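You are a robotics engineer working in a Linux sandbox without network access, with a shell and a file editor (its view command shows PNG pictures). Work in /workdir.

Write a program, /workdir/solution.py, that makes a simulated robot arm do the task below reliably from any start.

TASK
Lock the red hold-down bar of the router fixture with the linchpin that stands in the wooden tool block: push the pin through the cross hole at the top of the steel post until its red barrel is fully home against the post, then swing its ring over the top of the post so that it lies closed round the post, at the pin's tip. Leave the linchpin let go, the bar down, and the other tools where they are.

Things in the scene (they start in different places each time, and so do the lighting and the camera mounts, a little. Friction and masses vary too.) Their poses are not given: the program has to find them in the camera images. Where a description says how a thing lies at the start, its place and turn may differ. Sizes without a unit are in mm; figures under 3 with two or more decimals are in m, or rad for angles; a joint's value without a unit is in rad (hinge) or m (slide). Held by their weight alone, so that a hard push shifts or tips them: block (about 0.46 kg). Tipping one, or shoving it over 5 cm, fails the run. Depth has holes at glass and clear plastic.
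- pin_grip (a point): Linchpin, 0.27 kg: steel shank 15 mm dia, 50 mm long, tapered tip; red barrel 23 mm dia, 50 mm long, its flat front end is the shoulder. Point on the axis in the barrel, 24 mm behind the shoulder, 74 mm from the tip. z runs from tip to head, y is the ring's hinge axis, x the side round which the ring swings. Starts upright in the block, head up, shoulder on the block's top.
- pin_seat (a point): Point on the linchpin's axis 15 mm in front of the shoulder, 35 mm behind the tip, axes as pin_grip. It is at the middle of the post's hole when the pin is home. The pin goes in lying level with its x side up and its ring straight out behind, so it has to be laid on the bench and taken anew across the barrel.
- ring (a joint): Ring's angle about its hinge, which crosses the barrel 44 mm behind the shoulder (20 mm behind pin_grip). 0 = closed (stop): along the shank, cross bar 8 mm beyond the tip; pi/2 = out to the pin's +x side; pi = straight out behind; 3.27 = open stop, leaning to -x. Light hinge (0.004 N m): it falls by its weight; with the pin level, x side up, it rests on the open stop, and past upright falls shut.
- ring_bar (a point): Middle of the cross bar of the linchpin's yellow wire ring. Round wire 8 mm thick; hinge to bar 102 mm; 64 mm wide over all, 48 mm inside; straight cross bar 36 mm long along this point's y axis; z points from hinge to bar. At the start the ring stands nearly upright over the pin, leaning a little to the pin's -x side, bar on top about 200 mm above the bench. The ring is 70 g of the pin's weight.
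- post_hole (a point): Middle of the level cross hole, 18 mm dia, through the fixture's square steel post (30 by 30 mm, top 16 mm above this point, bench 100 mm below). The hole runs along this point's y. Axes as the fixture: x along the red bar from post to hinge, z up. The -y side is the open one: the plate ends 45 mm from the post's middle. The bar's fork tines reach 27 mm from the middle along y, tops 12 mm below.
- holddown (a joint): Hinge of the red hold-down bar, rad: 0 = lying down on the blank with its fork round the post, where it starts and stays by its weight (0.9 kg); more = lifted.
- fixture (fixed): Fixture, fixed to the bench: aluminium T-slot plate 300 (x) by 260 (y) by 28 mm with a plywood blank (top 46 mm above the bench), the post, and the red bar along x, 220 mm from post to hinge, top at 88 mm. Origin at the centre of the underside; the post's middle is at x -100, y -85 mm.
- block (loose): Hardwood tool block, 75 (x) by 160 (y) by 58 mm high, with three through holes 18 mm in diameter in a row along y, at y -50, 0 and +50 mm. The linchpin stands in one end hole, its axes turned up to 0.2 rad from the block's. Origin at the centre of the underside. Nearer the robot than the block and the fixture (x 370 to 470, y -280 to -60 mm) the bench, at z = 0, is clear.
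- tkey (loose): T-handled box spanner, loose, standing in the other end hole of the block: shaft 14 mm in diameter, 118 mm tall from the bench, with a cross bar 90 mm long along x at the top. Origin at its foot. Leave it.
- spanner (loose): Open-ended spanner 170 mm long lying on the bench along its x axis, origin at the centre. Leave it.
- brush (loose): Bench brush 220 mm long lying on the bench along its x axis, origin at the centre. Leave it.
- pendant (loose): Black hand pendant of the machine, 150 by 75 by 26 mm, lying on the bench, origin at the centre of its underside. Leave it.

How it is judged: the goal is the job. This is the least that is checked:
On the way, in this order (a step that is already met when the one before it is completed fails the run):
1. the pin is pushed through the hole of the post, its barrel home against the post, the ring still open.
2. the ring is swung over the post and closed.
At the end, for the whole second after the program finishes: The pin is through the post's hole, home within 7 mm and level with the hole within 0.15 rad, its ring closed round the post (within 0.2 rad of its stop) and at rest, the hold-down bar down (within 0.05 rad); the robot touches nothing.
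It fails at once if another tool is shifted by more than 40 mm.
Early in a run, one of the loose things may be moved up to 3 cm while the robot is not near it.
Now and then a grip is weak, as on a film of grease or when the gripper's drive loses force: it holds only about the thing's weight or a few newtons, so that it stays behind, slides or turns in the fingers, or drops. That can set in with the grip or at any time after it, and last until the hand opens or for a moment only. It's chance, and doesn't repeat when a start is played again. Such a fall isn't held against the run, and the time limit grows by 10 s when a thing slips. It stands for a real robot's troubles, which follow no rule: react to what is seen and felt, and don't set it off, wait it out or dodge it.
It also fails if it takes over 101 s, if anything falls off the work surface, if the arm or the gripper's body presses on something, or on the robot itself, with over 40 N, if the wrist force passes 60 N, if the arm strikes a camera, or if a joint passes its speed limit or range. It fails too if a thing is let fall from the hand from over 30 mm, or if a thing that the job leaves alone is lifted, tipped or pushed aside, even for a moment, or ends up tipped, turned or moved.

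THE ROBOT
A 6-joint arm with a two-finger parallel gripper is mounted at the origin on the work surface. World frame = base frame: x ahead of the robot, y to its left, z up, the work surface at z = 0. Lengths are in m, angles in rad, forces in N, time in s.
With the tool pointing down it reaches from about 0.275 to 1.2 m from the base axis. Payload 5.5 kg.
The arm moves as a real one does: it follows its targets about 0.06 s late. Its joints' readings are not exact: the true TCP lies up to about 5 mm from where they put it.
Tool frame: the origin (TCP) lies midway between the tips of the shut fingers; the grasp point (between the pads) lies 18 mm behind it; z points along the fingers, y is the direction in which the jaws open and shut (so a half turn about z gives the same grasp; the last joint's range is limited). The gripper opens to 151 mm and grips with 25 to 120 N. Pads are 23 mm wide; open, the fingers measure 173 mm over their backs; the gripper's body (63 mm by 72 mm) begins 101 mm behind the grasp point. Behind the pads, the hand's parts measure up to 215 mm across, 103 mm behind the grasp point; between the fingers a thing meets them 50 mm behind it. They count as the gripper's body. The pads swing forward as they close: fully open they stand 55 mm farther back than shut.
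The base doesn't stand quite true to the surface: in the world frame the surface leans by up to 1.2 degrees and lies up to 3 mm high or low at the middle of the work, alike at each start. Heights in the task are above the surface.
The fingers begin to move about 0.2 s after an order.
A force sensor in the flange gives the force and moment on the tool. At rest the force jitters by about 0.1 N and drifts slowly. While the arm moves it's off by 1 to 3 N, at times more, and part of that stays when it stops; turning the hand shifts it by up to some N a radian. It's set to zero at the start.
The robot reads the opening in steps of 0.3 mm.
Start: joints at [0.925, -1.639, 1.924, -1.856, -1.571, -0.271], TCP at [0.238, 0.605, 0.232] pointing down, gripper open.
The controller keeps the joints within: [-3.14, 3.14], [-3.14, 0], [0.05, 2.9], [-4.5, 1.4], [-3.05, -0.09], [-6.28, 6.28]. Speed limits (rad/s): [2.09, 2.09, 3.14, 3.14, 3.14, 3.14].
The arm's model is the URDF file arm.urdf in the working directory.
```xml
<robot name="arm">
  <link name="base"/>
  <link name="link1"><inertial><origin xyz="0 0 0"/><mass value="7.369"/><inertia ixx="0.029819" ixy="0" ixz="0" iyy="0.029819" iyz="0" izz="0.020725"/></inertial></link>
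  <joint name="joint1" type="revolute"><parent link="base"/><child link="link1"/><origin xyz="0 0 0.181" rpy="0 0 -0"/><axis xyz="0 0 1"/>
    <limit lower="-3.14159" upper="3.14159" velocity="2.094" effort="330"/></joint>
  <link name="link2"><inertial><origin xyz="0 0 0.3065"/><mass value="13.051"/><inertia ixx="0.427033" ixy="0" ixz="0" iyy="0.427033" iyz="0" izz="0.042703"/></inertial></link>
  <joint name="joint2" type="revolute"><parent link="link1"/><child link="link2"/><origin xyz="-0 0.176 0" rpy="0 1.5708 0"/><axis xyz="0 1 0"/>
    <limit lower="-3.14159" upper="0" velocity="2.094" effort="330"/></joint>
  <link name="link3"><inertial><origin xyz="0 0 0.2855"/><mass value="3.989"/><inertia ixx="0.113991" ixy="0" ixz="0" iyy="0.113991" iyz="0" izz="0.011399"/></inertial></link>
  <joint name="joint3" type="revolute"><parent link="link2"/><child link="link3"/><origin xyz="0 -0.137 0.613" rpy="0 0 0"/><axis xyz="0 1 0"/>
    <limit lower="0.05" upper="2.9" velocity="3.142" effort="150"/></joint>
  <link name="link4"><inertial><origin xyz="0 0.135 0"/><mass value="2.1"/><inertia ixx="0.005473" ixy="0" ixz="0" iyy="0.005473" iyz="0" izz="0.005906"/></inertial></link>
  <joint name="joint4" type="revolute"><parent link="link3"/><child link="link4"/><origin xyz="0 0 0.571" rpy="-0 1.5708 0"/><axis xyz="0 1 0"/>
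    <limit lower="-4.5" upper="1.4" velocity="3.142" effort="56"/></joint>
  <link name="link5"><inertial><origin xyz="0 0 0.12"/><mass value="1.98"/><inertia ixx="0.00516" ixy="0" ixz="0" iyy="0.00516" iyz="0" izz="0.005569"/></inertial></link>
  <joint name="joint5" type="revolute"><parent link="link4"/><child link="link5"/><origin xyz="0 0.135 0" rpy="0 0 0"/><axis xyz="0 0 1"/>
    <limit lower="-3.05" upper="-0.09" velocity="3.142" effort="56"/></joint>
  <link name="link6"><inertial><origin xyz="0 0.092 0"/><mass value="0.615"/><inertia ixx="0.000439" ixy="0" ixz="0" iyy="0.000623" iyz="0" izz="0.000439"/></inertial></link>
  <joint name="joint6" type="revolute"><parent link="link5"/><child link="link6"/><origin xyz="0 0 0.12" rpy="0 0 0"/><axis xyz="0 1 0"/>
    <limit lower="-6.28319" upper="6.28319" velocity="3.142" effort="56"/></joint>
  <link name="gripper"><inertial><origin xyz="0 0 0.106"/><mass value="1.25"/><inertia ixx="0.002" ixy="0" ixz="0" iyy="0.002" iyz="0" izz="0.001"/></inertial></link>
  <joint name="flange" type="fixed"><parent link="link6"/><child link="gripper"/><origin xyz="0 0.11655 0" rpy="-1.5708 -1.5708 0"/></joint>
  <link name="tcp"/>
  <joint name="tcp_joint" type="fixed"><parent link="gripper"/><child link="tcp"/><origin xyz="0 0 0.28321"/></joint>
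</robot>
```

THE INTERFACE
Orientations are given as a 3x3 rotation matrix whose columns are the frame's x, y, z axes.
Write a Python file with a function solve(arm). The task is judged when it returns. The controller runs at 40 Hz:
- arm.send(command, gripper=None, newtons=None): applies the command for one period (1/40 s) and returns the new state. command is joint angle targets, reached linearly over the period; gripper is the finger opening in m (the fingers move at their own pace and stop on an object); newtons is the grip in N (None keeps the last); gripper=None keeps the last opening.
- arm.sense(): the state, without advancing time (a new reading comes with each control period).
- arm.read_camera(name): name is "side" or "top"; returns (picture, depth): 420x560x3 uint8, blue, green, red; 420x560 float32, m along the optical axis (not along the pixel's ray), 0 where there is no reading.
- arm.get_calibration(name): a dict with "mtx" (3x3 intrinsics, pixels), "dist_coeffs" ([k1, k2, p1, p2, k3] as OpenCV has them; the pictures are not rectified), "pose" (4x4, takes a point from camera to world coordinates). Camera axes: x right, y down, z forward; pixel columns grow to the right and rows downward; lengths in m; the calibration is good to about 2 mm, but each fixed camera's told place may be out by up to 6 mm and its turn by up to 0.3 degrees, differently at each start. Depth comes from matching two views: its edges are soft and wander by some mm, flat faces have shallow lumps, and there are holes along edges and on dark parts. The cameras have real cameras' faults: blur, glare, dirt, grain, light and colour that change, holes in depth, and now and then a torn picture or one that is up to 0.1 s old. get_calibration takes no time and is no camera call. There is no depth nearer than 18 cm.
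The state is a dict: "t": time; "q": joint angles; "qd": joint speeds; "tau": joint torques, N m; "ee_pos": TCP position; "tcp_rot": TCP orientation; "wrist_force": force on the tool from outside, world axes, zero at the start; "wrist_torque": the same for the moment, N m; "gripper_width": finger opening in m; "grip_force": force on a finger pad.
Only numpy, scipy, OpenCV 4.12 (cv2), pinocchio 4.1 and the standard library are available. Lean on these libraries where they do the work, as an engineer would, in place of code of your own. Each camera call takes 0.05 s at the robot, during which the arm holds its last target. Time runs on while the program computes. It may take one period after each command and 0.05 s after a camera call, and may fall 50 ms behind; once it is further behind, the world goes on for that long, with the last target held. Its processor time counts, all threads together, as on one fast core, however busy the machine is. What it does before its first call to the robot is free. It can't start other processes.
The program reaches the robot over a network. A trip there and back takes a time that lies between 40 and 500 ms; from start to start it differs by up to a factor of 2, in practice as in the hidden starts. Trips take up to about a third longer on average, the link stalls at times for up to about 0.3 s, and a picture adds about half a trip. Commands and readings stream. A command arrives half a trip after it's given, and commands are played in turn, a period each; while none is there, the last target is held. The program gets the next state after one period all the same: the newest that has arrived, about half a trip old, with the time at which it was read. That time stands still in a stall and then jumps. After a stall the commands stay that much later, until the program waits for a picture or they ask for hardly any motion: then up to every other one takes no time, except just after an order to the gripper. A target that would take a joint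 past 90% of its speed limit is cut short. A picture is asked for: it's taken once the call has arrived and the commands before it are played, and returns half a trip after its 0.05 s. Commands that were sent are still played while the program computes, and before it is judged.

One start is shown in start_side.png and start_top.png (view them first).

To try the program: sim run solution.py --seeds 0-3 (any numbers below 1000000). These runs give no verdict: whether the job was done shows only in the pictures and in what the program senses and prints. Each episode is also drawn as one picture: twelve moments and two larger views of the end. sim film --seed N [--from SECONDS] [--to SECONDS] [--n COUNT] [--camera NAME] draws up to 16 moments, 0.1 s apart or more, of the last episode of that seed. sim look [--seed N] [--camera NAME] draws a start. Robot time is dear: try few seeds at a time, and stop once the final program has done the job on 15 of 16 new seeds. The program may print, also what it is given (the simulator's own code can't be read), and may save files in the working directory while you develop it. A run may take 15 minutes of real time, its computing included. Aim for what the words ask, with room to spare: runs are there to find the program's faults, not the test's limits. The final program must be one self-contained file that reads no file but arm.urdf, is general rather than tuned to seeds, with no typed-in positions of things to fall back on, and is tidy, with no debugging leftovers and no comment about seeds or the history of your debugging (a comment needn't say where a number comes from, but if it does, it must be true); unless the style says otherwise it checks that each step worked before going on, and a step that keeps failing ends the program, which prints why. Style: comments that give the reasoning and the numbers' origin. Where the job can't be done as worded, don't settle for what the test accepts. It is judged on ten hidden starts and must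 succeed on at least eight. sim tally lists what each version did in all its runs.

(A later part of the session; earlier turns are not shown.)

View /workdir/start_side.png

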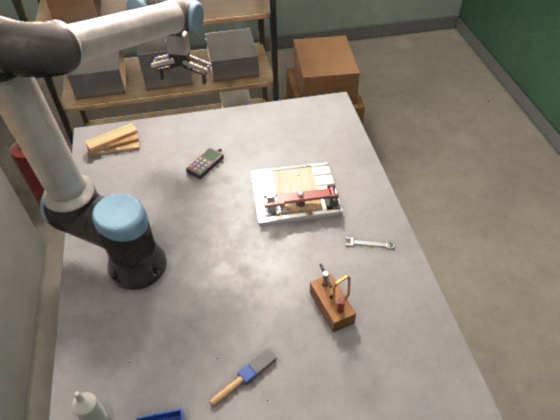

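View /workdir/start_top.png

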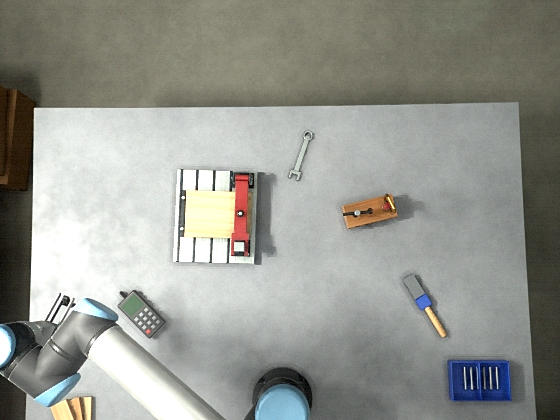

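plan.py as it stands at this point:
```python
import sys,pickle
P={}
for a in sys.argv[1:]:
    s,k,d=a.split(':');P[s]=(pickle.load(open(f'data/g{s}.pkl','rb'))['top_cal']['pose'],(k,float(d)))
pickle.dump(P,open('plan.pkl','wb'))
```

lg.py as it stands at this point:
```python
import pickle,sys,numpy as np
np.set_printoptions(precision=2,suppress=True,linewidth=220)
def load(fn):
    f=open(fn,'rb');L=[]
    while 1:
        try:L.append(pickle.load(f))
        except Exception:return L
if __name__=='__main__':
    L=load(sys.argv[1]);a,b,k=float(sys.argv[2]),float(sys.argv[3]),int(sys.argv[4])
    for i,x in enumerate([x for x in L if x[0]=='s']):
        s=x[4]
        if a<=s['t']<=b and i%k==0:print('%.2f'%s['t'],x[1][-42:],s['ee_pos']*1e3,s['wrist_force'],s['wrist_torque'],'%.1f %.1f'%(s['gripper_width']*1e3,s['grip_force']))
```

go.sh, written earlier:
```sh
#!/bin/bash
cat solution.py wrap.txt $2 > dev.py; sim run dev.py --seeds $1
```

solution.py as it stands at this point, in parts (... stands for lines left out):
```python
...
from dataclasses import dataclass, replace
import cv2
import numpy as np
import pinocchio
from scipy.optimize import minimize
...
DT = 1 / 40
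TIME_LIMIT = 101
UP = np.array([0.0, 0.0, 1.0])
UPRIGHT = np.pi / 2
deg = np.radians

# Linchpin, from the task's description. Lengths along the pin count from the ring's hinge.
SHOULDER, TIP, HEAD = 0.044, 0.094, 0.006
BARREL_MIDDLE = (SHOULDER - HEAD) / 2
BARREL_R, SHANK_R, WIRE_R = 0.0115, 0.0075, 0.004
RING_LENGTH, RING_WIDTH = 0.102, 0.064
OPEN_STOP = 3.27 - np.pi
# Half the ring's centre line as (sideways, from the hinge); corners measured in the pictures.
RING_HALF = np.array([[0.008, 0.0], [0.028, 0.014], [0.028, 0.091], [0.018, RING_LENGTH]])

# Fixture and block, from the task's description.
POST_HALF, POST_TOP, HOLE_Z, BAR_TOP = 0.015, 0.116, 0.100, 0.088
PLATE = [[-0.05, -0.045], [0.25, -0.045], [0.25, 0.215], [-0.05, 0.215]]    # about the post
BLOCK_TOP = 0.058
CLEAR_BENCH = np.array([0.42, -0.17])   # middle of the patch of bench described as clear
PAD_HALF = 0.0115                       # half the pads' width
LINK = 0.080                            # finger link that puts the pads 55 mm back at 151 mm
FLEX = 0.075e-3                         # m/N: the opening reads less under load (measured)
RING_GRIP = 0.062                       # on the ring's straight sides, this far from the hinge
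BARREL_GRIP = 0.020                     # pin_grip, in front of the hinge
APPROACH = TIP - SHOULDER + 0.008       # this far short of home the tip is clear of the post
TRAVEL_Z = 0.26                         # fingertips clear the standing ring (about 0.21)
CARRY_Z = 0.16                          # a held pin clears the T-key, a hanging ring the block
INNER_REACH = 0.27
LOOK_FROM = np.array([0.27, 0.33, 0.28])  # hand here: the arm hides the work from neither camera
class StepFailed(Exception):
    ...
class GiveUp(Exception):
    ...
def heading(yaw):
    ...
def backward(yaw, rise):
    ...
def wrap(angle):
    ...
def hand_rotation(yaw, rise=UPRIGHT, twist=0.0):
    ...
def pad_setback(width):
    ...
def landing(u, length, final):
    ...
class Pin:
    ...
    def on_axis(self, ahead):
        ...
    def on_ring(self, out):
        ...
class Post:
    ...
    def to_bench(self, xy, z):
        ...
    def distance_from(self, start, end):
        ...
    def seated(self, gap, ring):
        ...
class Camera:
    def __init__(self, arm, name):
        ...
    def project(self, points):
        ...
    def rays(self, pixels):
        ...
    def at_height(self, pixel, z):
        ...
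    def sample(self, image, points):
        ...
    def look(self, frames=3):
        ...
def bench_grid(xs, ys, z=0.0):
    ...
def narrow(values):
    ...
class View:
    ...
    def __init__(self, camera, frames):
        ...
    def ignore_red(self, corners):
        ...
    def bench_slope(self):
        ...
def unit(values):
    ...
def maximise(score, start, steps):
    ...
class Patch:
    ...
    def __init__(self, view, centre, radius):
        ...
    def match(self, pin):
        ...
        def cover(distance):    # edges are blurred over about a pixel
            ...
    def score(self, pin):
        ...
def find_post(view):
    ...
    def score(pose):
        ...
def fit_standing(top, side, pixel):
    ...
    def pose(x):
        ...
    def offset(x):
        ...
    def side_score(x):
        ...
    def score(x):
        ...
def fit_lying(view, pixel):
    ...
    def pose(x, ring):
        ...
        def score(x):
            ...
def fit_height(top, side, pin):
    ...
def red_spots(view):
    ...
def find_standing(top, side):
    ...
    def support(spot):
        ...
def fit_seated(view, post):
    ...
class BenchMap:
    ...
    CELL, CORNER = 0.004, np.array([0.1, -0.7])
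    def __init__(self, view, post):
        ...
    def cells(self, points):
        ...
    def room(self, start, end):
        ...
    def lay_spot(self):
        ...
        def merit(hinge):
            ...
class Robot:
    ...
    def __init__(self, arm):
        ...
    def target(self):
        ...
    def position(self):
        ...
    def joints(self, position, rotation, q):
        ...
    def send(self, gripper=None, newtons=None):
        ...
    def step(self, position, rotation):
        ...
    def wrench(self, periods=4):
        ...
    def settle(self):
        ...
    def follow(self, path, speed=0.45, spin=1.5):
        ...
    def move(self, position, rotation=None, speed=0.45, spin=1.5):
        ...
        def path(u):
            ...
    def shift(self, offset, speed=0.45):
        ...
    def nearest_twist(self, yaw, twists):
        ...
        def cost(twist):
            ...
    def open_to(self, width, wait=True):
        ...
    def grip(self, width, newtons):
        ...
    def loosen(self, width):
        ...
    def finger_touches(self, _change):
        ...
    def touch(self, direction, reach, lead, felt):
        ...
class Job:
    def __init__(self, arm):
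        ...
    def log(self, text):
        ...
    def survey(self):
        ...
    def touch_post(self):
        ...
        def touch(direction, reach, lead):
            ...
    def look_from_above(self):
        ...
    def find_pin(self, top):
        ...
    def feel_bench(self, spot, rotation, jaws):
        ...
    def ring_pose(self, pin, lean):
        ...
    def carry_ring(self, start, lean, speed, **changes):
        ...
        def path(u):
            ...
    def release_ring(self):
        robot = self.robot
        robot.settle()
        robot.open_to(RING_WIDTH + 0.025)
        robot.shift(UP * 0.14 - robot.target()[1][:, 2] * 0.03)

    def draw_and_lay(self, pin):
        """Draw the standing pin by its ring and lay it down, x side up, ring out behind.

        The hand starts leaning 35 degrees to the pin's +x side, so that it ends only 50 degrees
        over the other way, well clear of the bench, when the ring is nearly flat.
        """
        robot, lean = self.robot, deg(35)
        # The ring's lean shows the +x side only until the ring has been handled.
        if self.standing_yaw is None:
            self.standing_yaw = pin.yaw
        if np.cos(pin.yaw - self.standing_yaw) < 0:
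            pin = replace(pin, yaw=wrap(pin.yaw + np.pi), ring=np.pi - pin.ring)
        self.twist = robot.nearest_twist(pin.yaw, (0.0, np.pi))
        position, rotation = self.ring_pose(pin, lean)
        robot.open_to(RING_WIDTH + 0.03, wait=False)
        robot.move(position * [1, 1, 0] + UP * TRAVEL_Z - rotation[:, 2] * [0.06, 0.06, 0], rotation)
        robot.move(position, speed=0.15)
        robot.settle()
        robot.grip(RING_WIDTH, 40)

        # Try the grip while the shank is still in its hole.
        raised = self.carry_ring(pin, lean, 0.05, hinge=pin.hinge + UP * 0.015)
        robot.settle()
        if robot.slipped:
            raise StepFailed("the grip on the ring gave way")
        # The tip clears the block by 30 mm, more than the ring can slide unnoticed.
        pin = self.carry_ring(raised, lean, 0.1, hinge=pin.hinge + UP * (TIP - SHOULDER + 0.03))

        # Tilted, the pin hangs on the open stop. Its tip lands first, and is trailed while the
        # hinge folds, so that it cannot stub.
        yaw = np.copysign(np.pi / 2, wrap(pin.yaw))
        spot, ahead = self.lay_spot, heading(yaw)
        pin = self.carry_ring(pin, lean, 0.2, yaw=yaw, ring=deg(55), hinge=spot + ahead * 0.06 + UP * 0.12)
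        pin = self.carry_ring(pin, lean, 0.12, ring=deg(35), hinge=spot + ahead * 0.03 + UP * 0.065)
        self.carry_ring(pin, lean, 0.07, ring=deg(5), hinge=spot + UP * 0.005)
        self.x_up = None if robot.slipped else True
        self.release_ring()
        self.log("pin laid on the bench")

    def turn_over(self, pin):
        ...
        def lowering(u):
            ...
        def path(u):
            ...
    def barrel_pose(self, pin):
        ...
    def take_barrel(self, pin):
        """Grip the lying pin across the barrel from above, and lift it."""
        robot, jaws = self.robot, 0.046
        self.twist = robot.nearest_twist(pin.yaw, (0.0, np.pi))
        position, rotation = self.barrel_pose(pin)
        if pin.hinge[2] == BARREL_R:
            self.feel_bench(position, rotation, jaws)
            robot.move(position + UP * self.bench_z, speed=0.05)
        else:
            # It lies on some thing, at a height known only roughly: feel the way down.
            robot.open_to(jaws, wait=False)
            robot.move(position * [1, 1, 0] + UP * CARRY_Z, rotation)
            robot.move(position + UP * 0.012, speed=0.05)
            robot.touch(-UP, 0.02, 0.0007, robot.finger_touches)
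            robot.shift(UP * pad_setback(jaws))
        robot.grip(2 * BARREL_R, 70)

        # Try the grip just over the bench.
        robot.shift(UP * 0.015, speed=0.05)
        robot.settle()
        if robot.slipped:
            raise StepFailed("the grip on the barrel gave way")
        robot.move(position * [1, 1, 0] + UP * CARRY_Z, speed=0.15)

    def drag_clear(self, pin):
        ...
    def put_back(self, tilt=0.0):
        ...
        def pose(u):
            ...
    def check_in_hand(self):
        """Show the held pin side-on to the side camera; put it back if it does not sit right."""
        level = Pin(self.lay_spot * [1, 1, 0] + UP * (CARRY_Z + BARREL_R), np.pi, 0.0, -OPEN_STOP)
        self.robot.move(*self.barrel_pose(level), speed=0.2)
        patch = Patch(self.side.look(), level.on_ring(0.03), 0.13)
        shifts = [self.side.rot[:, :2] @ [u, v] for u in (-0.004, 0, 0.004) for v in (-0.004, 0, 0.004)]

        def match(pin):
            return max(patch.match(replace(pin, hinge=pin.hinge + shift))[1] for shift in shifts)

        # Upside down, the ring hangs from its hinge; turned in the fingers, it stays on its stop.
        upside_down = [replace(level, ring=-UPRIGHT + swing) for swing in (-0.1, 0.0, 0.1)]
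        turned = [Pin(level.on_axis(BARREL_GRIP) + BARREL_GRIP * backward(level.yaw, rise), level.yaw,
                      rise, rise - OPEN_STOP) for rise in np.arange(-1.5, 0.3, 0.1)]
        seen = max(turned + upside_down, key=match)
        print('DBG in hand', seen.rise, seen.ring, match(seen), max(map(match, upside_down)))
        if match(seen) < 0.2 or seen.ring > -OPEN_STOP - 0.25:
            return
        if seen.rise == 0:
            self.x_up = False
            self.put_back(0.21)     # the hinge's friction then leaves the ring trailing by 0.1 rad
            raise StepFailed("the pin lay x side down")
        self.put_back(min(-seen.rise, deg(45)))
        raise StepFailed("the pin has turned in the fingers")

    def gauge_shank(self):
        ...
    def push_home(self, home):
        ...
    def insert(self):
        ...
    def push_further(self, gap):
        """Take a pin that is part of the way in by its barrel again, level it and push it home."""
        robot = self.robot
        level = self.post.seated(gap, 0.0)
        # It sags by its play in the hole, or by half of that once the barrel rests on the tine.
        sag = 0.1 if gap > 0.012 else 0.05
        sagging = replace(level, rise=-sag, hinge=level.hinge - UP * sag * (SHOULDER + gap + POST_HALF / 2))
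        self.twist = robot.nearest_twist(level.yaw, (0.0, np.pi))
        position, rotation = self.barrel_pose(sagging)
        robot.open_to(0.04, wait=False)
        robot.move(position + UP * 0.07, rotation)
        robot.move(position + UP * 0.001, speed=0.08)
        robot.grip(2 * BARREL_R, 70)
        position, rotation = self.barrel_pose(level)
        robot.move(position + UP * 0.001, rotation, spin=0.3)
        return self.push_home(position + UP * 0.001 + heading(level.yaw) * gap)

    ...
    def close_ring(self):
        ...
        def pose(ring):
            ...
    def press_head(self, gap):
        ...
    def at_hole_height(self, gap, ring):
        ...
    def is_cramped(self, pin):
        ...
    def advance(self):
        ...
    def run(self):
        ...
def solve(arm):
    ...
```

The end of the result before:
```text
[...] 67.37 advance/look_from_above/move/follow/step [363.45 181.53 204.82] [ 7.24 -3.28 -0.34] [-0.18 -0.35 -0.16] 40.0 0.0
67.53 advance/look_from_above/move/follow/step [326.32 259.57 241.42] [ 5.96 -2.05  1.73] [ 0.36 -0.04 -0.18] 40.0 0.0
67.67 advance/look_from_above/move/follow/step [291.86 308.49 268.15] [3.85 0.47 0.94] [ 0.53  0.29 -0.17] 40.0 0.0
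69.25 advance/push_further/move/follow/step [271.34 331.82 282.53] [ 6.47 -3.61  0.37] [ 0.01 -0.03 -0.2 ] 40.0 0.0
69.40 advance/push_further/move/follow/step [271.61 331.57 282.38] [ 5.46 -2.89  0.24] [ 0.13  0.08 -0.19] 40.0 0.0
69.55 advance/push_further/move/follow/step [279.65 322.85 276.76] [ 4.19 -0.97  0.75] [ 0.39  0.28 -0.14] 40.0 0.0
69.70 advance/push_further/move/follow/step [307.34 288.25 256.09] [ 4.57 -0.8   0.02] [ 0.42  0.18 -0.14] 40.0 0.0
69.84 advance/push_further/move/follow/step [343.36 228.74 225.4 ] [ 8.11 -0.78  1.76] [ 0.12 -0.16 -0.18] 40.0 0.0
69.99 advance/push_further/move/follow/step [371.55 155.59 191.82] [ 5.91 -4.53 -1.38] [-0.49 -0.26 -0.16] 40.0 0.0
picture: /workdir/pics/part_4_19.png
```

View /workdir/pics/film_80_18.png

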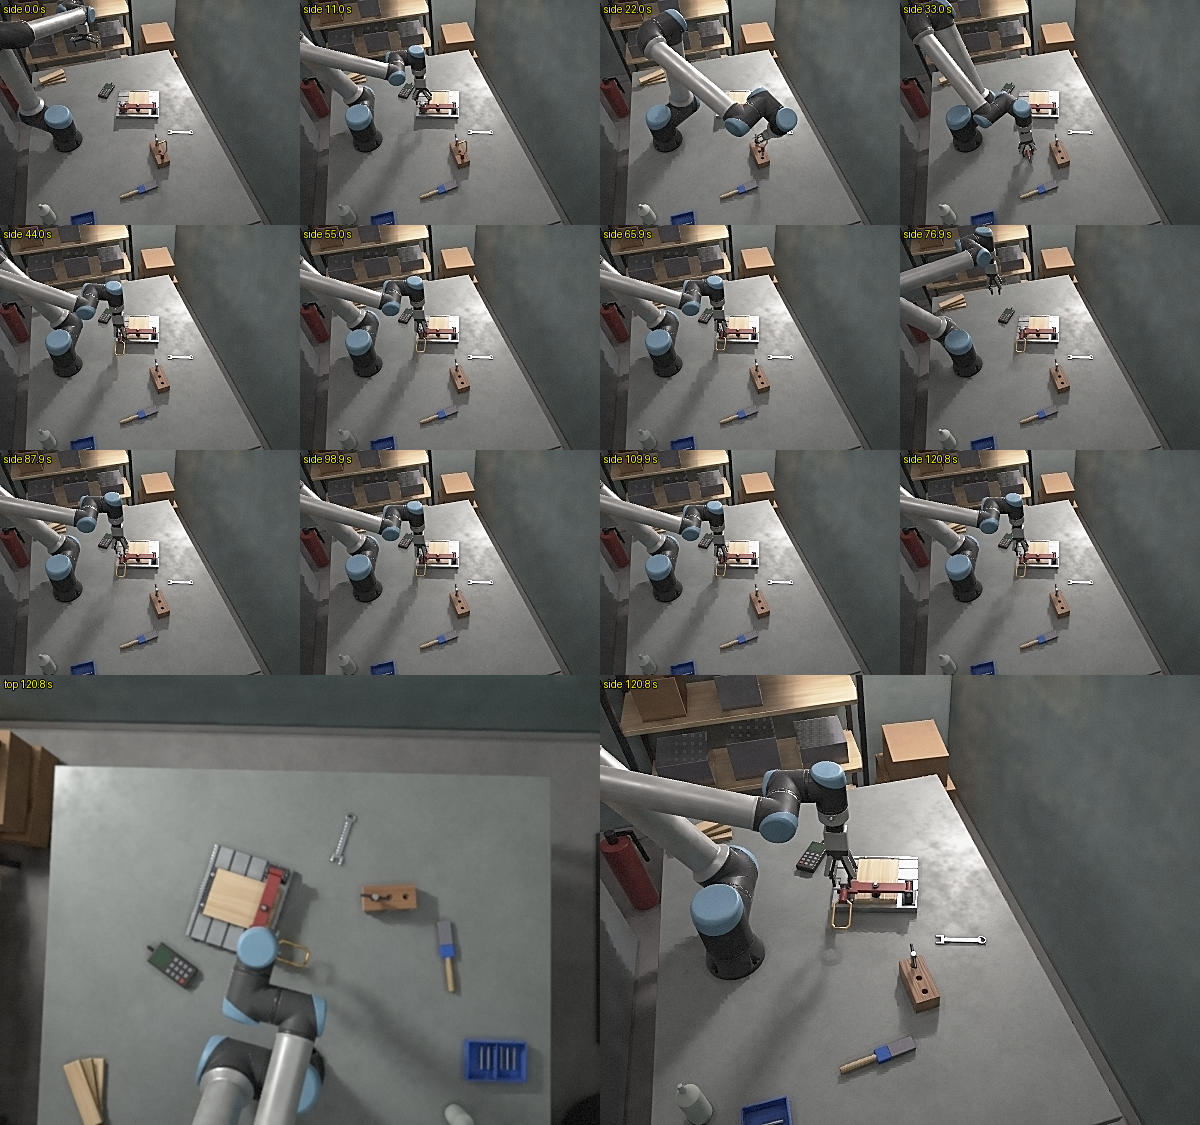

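```bash
cd /workdir && python3 - <<'E'
s=open('solution.py').read()
def rep(a,b):
    global s
    assert s.count(a)==1,a
    s=s.replace(a,b)
rep('''        # The tip clears the block by 30 mm, more than the ring can slide unnoticed.
        pin = self.carry_ring(raised, lean, 0.1, hinge=pin.hinge + UP * (TIP - SHOULDER + 0.03))
''','''        # The tip clears the block by 50 mm: the ring can slide 40 mm before it leaves the pads.
        pin = self.carry_ring(raised, lean, 0.12, hinge=pin.hinge + UP * (TIP - SHOULDER + 0.05))
''')
rep('''ring=deg(55), hinge=spot + ahead * 0.06 + UP * 0.12)
        pin = self.carry_ring(pin, lean, 0.12, ring=deg(35), hinge=spot + ahead * 0.03 + UP * 0.065)
''','''ring=deg(55), hinge=spot + ahead * 0.06 + UP * 0.14)
        if robot.slipped:       # it may now hang straight down: tilt it further before it lands
            pin = self.carry_ring(pin, lean, 0.12, ring=deg(5), hinge=spot + ahead * 0.09 + UP * 0.17)
        else:
            pin = self.carry_ring(pin, lean, 0.12, ring=deg(35), hinge=spot + ahead * 0.03 + UP * 0.065)
''')
rep('''        robot.grip(2 * BARREL_R, 70)
        position, rotation = self.barrel_pose(level)
        robot.move(position + UP * 0.001, rotation, spin=0.3)
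        return self.push_home(position + UP * 0.001 + heading(level.yaw) * gap)
''','''        robot.settle()
        empty = robot.wrench()[2]
        robot.grip(2 * BARREL_R, 70)
        robot.move(*self.barrel_pose(level), spin=0.3)
        # Lift until the shank meets the top of the hole. Backing off from there clears the tine.
        robot.touch(UP, 0.007, 0.0016, lambda _: robot.state["wrist_force"][2] < empty - PIN_WEIGHT - 3)
        return self.push_home(robot.target()[0] + heading(level.yaw) * gap)
''')
rep('''OPEN_STOP = 3.27 - np.pi
''','''OPEN_STOP = 3.27 - np.pi
PIN_WEIGHT = 0.27 * 9.81
''')
rep('''        seen = max(turned + upside_down, key=match)
''','''        seen, flipped = max(turned, key=match), max(upside_down, key=match)
        # Turned far enough it looks the same, but after a fall upside down is the likelier.
        if match(flipped) > match(seen) * (1.0 if self.x_up else 0.85):
            seen = flipped
''')
rep("        if seen.rise == 0:\n","        if seen is flipped:\n")
open('solution.py','w').write(s)
E
python3 plan.py 19:ring:0.9 17:barrel:13.2 18:barrel:13.2 12:ring:2.1; ./go.sh 12,17,18,19 inj.txt
```

```text
seed 12: stopped at 53.15 s: the arm or the gripper's body pressed on something with over 40 N (53.15 s, 0.92 s of it while the program computed)
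  peaks (forces smoothed over 0.04 s; joint_speed as a share of its limit): {'wrist_N': 41.72, 'joint_speed': 0.74}
  printed:
    PLAN ('ring', 2.1)
    LOG data/r_4205610137.pkl
     12.7 s: post felt, 10 mm from where it was seen
    DBG seated -15.780175030231478 1.9695127656045979 [ 0.45  -0.012]
    DBG standing Pin(hinge=array([ 0.444, -0.217,  0.102]), yaw=-1.8713791577447876, rise=1.5707963267948966, ring=1.4454943416783992) 0.7102844343616528
    INJECT 21.3833 [ 0.451 -0.199  0.251]
     22.2 s: the pin slid out of the fingers; looking again
    DBG seated -16.358299255371097 1.9761212935033865 [ 0.442 -0.015]
    DBG lying Pin(hinge=array([ 0.354, -0.097,  0.011]), yaw=-1.2976094980471848, rise=0.0, ring=-0.07) 0.8146074846211675
    DBG in hand 1.3322676295501878e-15 -0.12840734641020557 0.6933526711154177 0.0786942293374802
    DBG gauge [-0.193 -0.015 -0.17 ] False
    DBG pushed 1.846045966908598 [ -3.577 -10.189   3.61 ] [0. 0. 0.] False
     50.6 s: pin home
seed 17: ran (78.29 s, 1.0 s of it while the program computed)
  peaks (forces smoothed over 0.04 s; joint_speed as a share of its limit): {'wrist_N': 26.15, 'joint_speed': 0.74}
  printed:
    PLAN ('barrel', 13.2)
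    LOG data/r_4205609442.pkl
     13.3 s: post felt, 9 mm from where it was seen
    DBG seated -21.437771797180176 1.6332021514561512 [0.047 0.006]
    DBG standing Pin(hinge=array([ 0.514, -0.28 ,  0.102]), yaw=-1.413211244660947, rise=1.5707963267948966, ring=1.4710295779734905) 0.7556019505965437
     26.1 s: pin laid on the bench
    DBG seated -21.000415194313973 1.6455112864638233 [ 0.124 -0.001]
    DBG lying Pin(hinge=array([ 0.348, -0.167,  0.011]), yaw=-1.5668295606413887, rise=0.0, ring=-0.07) 0.929874218613416
    DBG in hand 1.3322676295501878e-15 -0.12840734641020557 0.6384816586690238 0.07933927344538566
    DBG gauge [-0.167  0.039  0.121] False
    INJECT 47.4417 [0.444 0.078 0.094]
    DBG pushed -11.84968688743669 [-5.031 -9.733 10.765] [-0.053  0.005  0.166] True
    DBG seated 18.989471435546875 -0.3335818481445313 [0.932 0.753]
    DBG pushed -11.788135977904215 [-2.507 -9.827  1.298] [0. 0. 0.] False
    DBG pushed -11.312488339149654 [-2.158 -9.512  0.948] [0. 0. 1.] False
    DBG pushed -0.4584799634652973 [-2.684 -9.096  2.943] [-0.     0.     2.001] False
     69.9 s: ring swung over
    DBG press 0.10597514660649984
    DBG seated 1.6293058395385742 3.0947259982400617 [0.938 0.747]
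     76.9 s: done: the pin is home and its ring is shut
seed 18: ran (76.65 s, 1.37 s of it while the program computed)
  peaks (forces smoothed over 0.04 s; joint_speed as a share of its limit): {'wrist_N': 26.84, 'joint_speed': 0.74}
  printed:
    PLAN ('barrel', 13.2)
    LOG data/r_4205613640.pkl
     13.2 s: post felt, 5 mm from where it was seen
    DBG seated -38.4931640625 1.4798783580448964 [ 0.462 -0.001]
    DBG standing Pin(hinge=array([ 0.546, -0.332,  0.102]), yaw=-1.3923292385892272, rise=1.5707963267948966, ring=1.433895969951931) 0.7471900831043827
     26.5 s: pin laid on the bench
    DBG seated -38.3665771484375 1.4786942760136463 [ 0.457 -0.   ]
    DBG lying Pin(hinge=array([ 0.358, -0.194,  0.011]), yaw=-1.5501453754393204, rise=0.0, ring=-0.07) 0.9039673635280612
    DBG in hand 1.3322676295501878e-15 -0.12840734641020557 0.8590375525071416 0.11684208792772471
    DBG gauge [-0.18   0.057 -0.024] False
    INJECT 47.675 [0.382 0.08  0.093]
    DBG pushed -8.518484950108135 [-8.224 -8.68  14.394] [-0.016  0.005  0.052] True
    DBG seated 12.714042663574219 -0.16779853820800783 [0.942 0.843]
    DBG pushed 1.2588174408859794 [-4.192 -8.873  5.616] [-0.003  0.001  0.014] False
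     68.1 s: ring swung over
    DBG press 0.1572496528906399
    DBG seated 2.9765243530273438 3.0506170521156784 [0.942 0.824]
     75.3 s: done: the pin is home and its ring is shut
seed 19: ran (76.61 s, 1.32 s of it while the program computed)
  peaks (forces smoothed over 0.04 s; joint_speed as a share of its limit): {'wrist_N': 23.19, 'joint_speed': 0.74}
  printed:
    PLAN ('ring', 0.9)
    LOG data/r_4205623768.pkl
     12.3 s: post felt, 9 mm from where it was seen
    DBG seated -18.273818969726562 1.4167950600375787 [0.444 0.006]
    DBG standing Pin(hinge=array([ 0.569, -0.212,  0.102]), yaw=-1.5565596766640275, rise=1.5707963267948966, ring=1.4911808262430966) 0.7484435669765568
    INJECT 19.6417 [ 0.57  -0.197  0.154]
     20.0 s: the grip on the ring gave way; looking again
    DBG seated -18.609006941318512 1.4226524144401207 [0.441 0.006]
    DBG standing Pin(hinge=array([ 0.57 , -0.211,  0.102]), yaw=-1.5586326437352067, rise=1.5707963267948966, ring=1.4335235770227055) 0.7159611725849273
     34.3 s: pin laid on the bench
    DBG seated -18.161037743091583 1.415871313213314 [0.454 0.009]
    DBG lying Pin(hinge=array([ 0.409, -0.167,  0.011]), yaw=-1.5728387138923117, rise=0.0, ring=-0.07) 0.9136868998410117
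    DBG in hand 1.3322676295501878e-15 -0.12840734641020557 0.6304556597841747 0.07324073282815284
    DBG gauge [-0.165 -0.001 -0.078] False
    DBG pushed 2.100673929432178 [-3.889 -9.935  4.145] [0. 0. 0.] False
     59.4 s: pin home
     67.9 s: ring swung over
    DBG press 0.14281060811672466
    DBG seated 1.87757682800293 3.0729305346780498 [0.937 0.739]
     75.2 s: done: the pin is home and its ring is shut
seed 12 drawn, picture: /workdir/pics/film_84_12.png
seed 17 drawn, picture: /workdir/pics/film_84_17.png
seed 18 drawn, picture: /workdir/pics/film_84_18.png
seed 19 drawn, picture: /workdir/pics/film_84_19.png
4 run
```

```bash
cd /workdir && python3 lg.py data/r_4205610137.pkl 50.4 54 3; sim film --seed 12 --from 51 --to 53.2 --n 6 --camera side
```

View /workdir/pics/film_84_12.png

```text
50.47 push_home/shift/move/follow/step [343.08 236.65  93.72] [ 2.48  1.24 -3.16] [-0.02  0.11  0.08] 40.0 0.0
50.54 push_home/shift/move/follow/step [342.64 236.64 102.11] [ 2.93  1.42 -2.54] [-0.04  0.12  0.09] 40.0 0.0
50.62 solve/run/advance/close_ring/open_to [342.99 236.81 117.89] [3.56 2.2  1.22] [-0.01  0.09  0.09] 40.0 0.0
50.69 advance/close_ring/move/follow/step [343.8  237.08 133.66] [1.92 2.06 2.98] [-0.03  0.01  0.07] 40.0 0.0
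50.77 advance/close_ring/move/follow/step [344.37 237.25 141.83] [2.1  1.82 2.08] [-0.04  0.06  0.1 ] 40.0 0.0
50.84 advance/close_ring/move/follow/step [344.11 237.19 142.85] [2.26 1.27 0.35] [-0.03  0.09  0.07] 40.0 0.0
50.92 advance/close_ring/move/follow/step [343.78 237.1  142.48] [2.09 1.16 0.05] [-0.02  0.09  0.07] 40.0 0.0
50.99 advance/close_ring/move/follow/step [343.64 237.   142.31] [ 2.22  1.35 -0.19] [-0.04  0.07  0.08] 36.2 0.0
51.07 advance/close_ring/move/follow/step [343.58 236.78 142.28] [ 2.51  0.82 -0.12] [0.01 0.07 0.07] 26.4 0.0
51.14 advance/close_ring/move/follow/step [343.48 236.4  142.27] [ 2.87  1.1  -0.11] [-0.03  0.09  0.09] 26.1 0.0
51.22 advance/close_ring/move/follow/step [343.33 235.82 142.26] [ 2.49  2.26 -0.17] [-0.05  0.13  0.11] 26.1 0.0
51.29 advance/close_ring/move/follow/step [343.14 234.95 142.26] [2.66 1.13 1.01] [-0.06  0.09  0.09] 26.1 0.0
51.37 advance/close_ring/move/follow/step [342.86 233.84 142.26] [2.81 1.62 0.31] [-0.06  0.14  0.11] 26.1 0.0
51.43 advance/close_ring/move/follow/step [342.56 232.6  142.28] [3.17 2.33 0.73] [-0.08  0.16  0.11] 26.1 0.0
51.52 advance/close_ring/move/follow/step [342.11 230.68 142.26] [ 2.28  1.9  -0.27] [-0.09  0.21  0.1 ] 26.1 0.0
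51.59 advance/close_ring/move/follow/step [341.62 228.62 142.26] [1.79 2.71 0.49] [-0.15  0.21  0.11] 26.1 0.0
51.67 advance/close_ring/move/follow/step [341.02 226.24 142.23] [3.56 1.79 0.13] [-0.15  0.27  0.1 ] 26.1 0.0
51.74 advance/close_ring/move/follow/step [340.38 223.54 142.26] [1.98 1.71 0.23] [-0.2   0.27  0.09] 26.1 0.0
51.82 advance/close_ring/move/follow/step [339.66 220.52 142.27] [2.81 1.15 0.68] [-0.24  0.33  0.09] 26.1 0.0
51.89 advance/close_ring/move/follow/step [338.85 217.19 142.27] [3.07 1.95 1.01] [-0.31  0.38  0.1 ] 26.1 0.0
51.97 advance/close_ring/move/follow/step [337.92 213.57 142.24] [ 2.7   2.4  -0.22] [-0.37  0.46  0.12] 26.1 0.0
52.04 advance/close_ring/move/follow/step [336.99 209.67 142.23] [2.33 3.28 0.32] [-0.44  0.52  0.13] 26.1 0.0
52.12 advance/close_ring/move/follow/step [335.97 205.54 142.23] [2.79 2.88 0.91] [-0.51  0.58  0.11] 26.1 0.0
52.19 advance/close_ring/move/follow/step [334.88 201.15 142.22] [2.15 2.09 0.5 ] [-0.58  0.62  0.11] 26.1 0.0
52.27 advance/close_ring/move/follow/step [333.75 196.58 142.21] [2.28 2.35 0.88] [-0.66  0.69  0.11] 26.1 0.0
52.34 advance/close_ring/move/follow/step [332.56 191.82 142.18] [2.3  2.58 0.28] [-0.74  0.74  0.11] 26.1 0.0
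52.42 advance/close_ring/move/follow/step [331.4  186.91 142.23] [2.61 1.97 0.51] [-0.86  0.76  0.1 ] 26.1 0.0
52.49 advance/close_ring/move/follow/step [330.12 181.89 142.12] [2.53 1.51 0.78] [-0.92  0.8   0.09] 26.1 0.0
52.57 advance/close_ring/move/follow/step [328.88 176.77 142.07] [1.82 3.3  1.1 ] [-1.04  0.85  0.09] 26.1 0.0
52.64 advance/close_ring/move/follow/step [327.67 171.59 142.02] [0.74 2.64 2.72] [-1.16  0.83  0.09] 26.1 0.0
52.72 advance/close_ring/move/follow/step [326.49 166.37 141.99] [2.12 2.21 1.4 ] [-1.26  0.87  0.08] 26.1 0.0
52.79 advance/close_ring/move/follow/step [325.35 161.17 141.97] [1.48 2.82 1.05] [-1.34  0.87  0.07] 26.1 0.0
52.87 advance/close_ring/move/follow/step [324.23 156.04 141.96] [2.68 3.06 2.11] [-1.46  0.88  0.08] 26.1 0.0
52.94 advance/close_ring/move/follow/step [323.14 151.02 141.97] [1.48 2.15 0.68] [-1.54  0.9   0.07] 26.1 0.0
53.02 advance/close_ring/move/follow/step [322.04 146.15 141.99] [1.18 2.56 1.12] [-1.68  0.87  0.07] 26.1 0.0
picture: /workdir/pics/part_5_12.png
```

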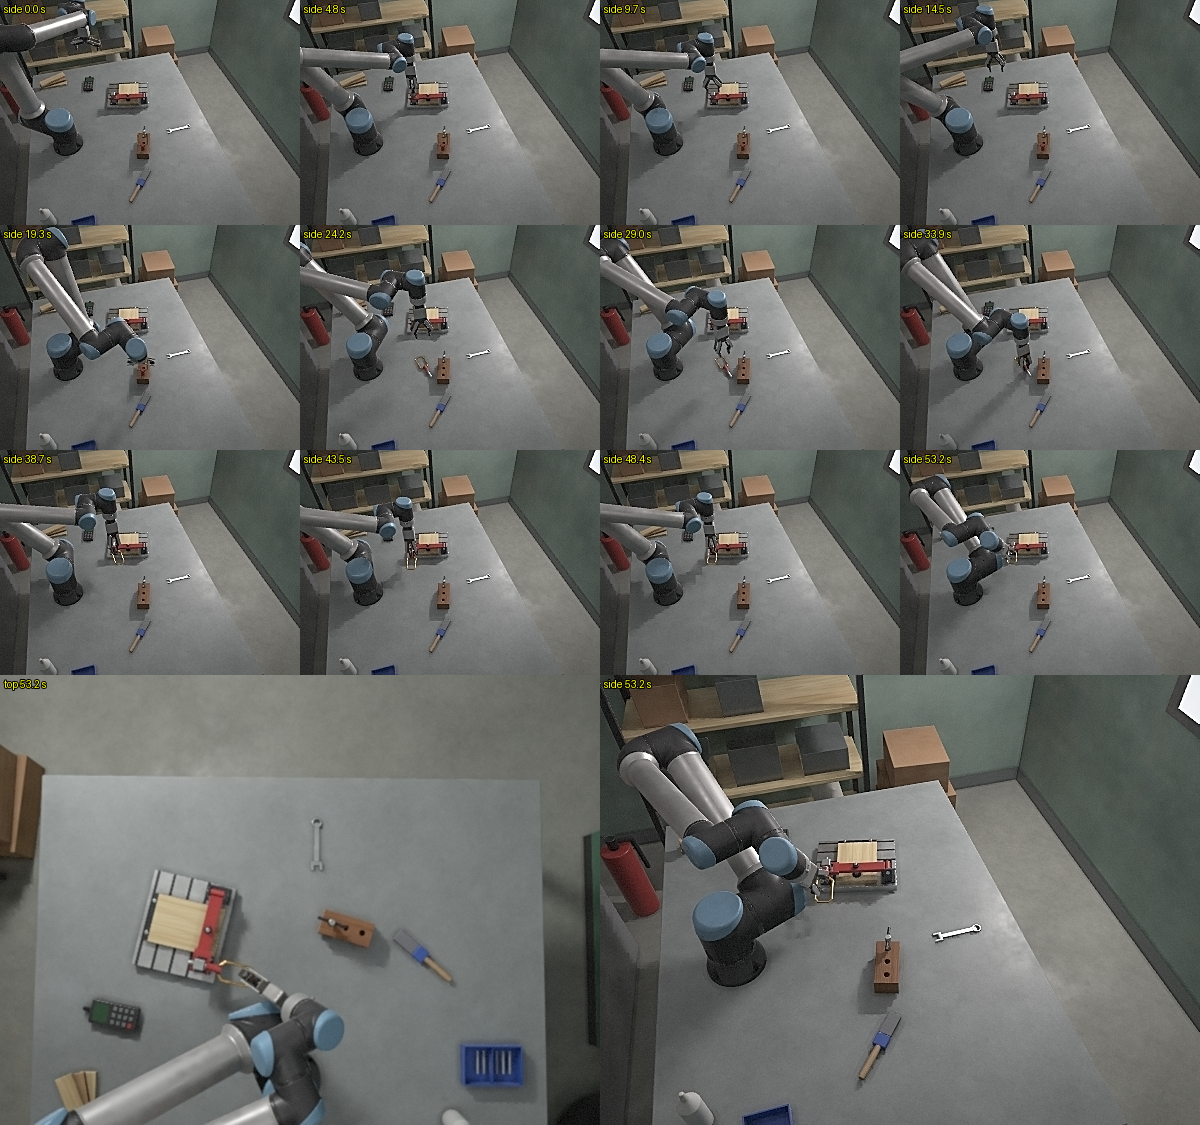

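```bash
cd /workdir && cat off.py | head -40; cat > sc.py <<'E'
import numpy as np, pinocchio as P, glob, pickle, sys
from lg import load
m=P.buildModelFromUrdf('arm.urdf');d=m.createData()
# capsules (joint, a, b, r)
C={'base':(1,[0,0,-.18],[0,0,.03],.085),'sh':(2,[0,-.13,0],[0,.03,0],.078),'ua':(2,[0,0,0],[0,0,.6],.06),
'fa':(3,[0,0,0],[0,0,.57],.045),'w1':(4,[0,-.02,0],[0,.12,0],.05),'w2':(5,[0,0,-.03],[0,0,.12],.046),'w3':(6,[0,-.01,0],[0,.11,0],.046),
'gr':(6,[0,.12,0],[0,.26,0],.045),'fi':(6,[0,.26,0],[0,.38,0],.035)}
PAIRS=[(a,b) for a in('base','sh','ua') for b in('w1','w2','w3','gr','fi')]+[('fa','gr'),('fa','fi')]
u=np.linspace(0,1,15)[:,None]
def clear(q):
    P.forwardKinematics(m,d,np.array(q));W={}
    for k,(j,a,b,r) in C.items():
        A,B=d.oMi[j].act(np.array(a,float)),d.oMi[j].act(np.array(b,float));W[k]=A+u*(B-A)
    return min((np.linalg.norm(W[a][:,None]-W[b],axis=2).min()-C[a][3]-C[b][3],a,b) for a,b in PAIRS)
if __name__=='__main__':
  for f in sorted(glob.glob('data/r_*.pkl')):
    L=[x for x in load(f) if x[0]=='s'];R={}
    for x in L[::6]+L[-1:]:
        k=[n for n in x[1].split('/') if n in('close_ring','draw_and_lay','take_barrel','turn_over','put_back','check_in_hand','look_from_above','touch_post','drag_clear')]
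        k=k[-1] if k else 'o';c=clear(x[2]);R[k]=min(R.get(k,c),c)
    print(f[7:-4],' '.join('%s %.0f %s-%s;'%(k[:8],c[0]*1e3,c[1],c[2]) for k,c in R.items() if c[0]<.09))
E
python3 sc.py
```

```text
import pickle,time,sys,numpy as np,cv2
import solution as S
np.set_printoptions(precision=3,suppress=True,linewidth=200)
class A:
    def __init__(s,d):s.d=d;s.i=0
    def sense(s):return s.d['s']
    def get_calibration(s,n):return s.d[n+'_cal']
    def read_camera(s,n):s.i+=1;return s.d[n][s.i%3]
o=[]
for i in range(40):
    j=S.Job(A(pickle.load(open(f'data/g{i}.pkl','rb'))));j.survey()
    R=[]
    for S.DARK in (0,.4):
        v=j.top.look();v.ignore_red(j.post.to_bench([[-0.03, -0.03], [0.24, -0.03], [0.24, 0.03], [-0.03, 0.03]], .088));sv=j.side.look();p,q,of=S.find_standing(v,sv)
        R.append(np.r_[p.hinge[:2],p.yaw,S.UPRIGHT-p.ring,q])
    sp=S.choose_lay_spot(v,j.post)
    print(i,j.post.hole[:2],'%.2f'%j.post.yaw,*R,of*1e3,sp[:2])
    ol=np.vstack([S.RING_HALF*[-1,1],S.RING_HALF[::-1]])@np.array([S.heading(p.yaw+np.pi/2),S.backward(p.yaw,p.ring)])+p.hinge
    zz=[]
    for vv,off,h in((v,0,17),(sv,of,28)):
        c=vv.camera.project(p.on_ring(.04)+off)[0].astype(int)-h;f=84/h;z=cv2.resize((vv.image[c[1]:c[1]+2*h,c[0]:c[0]+2*h]*128).clip(0,255).astype('u1'),(168,168),interpolation=cv2.INTER_CUBIC)
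        cv2.polylines(z,[((vv.camera.project(ol+off)-c+.5)*f-.5).round().astype('i4')],False,(255,0,0));zz.append(z)
    o.append(np.vstack(zz))
cv2.imwrite('z.png',np.vstack([np.hstack(o[i:i+10]) for i in range(0,40,10)]))
2029823591 
2045817622 
2076832332 o 60 fa-gr; draw_and 60 fa-gr;
2143606641 o 60 fa-gr; draw_and 60 fa-gr;
2233207910 o 60 fa-gr; draw_and 60 fa-gr; close_ri 63 fa-gr;
2412066695 o 61 fa-gr; draw_and 61 fa-gr;
2412066800 o 61 fa-gr; draw_and 61 fa-gr; close_ri 75 fa-gr;
2412066898 o 52 ua-w2; draw_and 52 ua-w2;
2478143505 o 50 sh-fi; draw_and 52 ua-w2; close_ri 46 sh-fi;
2478145482 o 61 fa-gr; draw_and 61 fa-gr;
2478152057 o 60 fa-gr; draw_and 60 fa-gr; close_ri 64 fa-gr;
2478220922 o 60 fa-gr; draw_and 60 fa-gr; close_ri 65 fa-gr;
2622596898 
2622596901 
2755113996 look_fro 58 fa-gr; draw_and 60 fa-gr; o 60 fa-gr; close_ri 55 fa-gr;
2755125722 look_fro 60 fa-gr; draw_and 59 fa-gr; o 59 fa-gr; close_ri 82 fa-gr;
2799893933 look_fro 55 fa-gr; draw_and 59 fa-gr; o 59 fa-gr; close_ri 52 fa-gr;
2799902992 look_fro 61 fa-gr; o 59 fa-gr; draw_and 59 fa-gr; close_ri 61 fa-gr;
2799916566 look_fro 59 fa-gr; draw_and 59 fa-gr; o 59 fa-gr; close_ri 71 fa-gr;
2799934682 look_fro 61 fa-gr; draw_and 54 ua-w2; o 55 ua-w2; close_ri 66 fa-gr;
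3053084044 close_ri 64 fa-gr;
3053102599 take_bar 73 sh-fi;
3053126718 look_fro 60 fa-gr; draw_and 59 fa-gr; o 59 fa-gr;
3053205260 look_fro 60 fa-gr; draw_and 59 fa-gr; o 59 fa-gr; close_ri 57 fa-gr;
3292657984 look_fro 60 fa-gr; draw_and 59 fa-gr; o 59 fa-gr;
3292670231 look_fro 60 fa-gr; draw_and 59 fa-gr; o 59 fa-gr; close_ri 76 fa-gr;
3292676489 look_fro 32 sh-fi; draw_and 88 fa-gr; o 85 base-w1; put_back 85 base-w1; turn_ove 25 sh-fi;
3528596015 look_fro 60 fa-gr; draw_and 59 fa-gr; o 59 fa-gr; close_ri 68 fa-gr;
3528629390 look_fro 60 fa-gr; draw_and 59 fa-gr; o 59 fa-gr; close_ri 60 sh-fi;
3528636402 look_fro 50 fa-gr; draw_and 88 fa-gr; o 50 fa-gr; turn_ove 41 sh-w2;
3701342026 look_fro 52 fa-gr; draw_and 88 fa-gr; o 52 fa-gr; put_back 85 base-w1; turn_ove 30 sh-w2; close_ri 70 sh-fi;
3701344891 look_fro 60 fa-gr; draw_and 59 fa-gr; o 59 fa-gr; close_ri 60 sh-fi;
3701427441 look_fro 75 fa-gr; draw_and 80 fa-gr; o 75 fa-gr; close_ri 68 fa-gr;
3702129172 
3877498033 look_fro 59 fa-gr; draw_and 88 fa-gr; o 57 fa-gr; turn_ove 44 sh-w2; close_ri 70 sh-fi;
3877519925 look_fro 60 fa-gr; draw_and 59 fa-gr; o 59 fa-gr;
3877578151 
3877713535 look_fro 66 fa-gr; o 65 base-w1; put_back 40 base-w1; turn_ove 57 sh-fi;
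4205609442 look_fro 60 fa-gr; draw_and 59 fa-gr; o 59 fa-gr; close_ri 68 fa-gr;
4205610137 close_ri -2 sh-fi;
4205613640 look_fro 60 fa-gr; draw_and 59 fa-gr; o 59 fa-gr; close_ri 60 sh-fi;
4205623768 look_fro 60 fa-gr; draw_and 59 fa-gr; o 59 fa-gr; close_ri 81 fa-gr;
```

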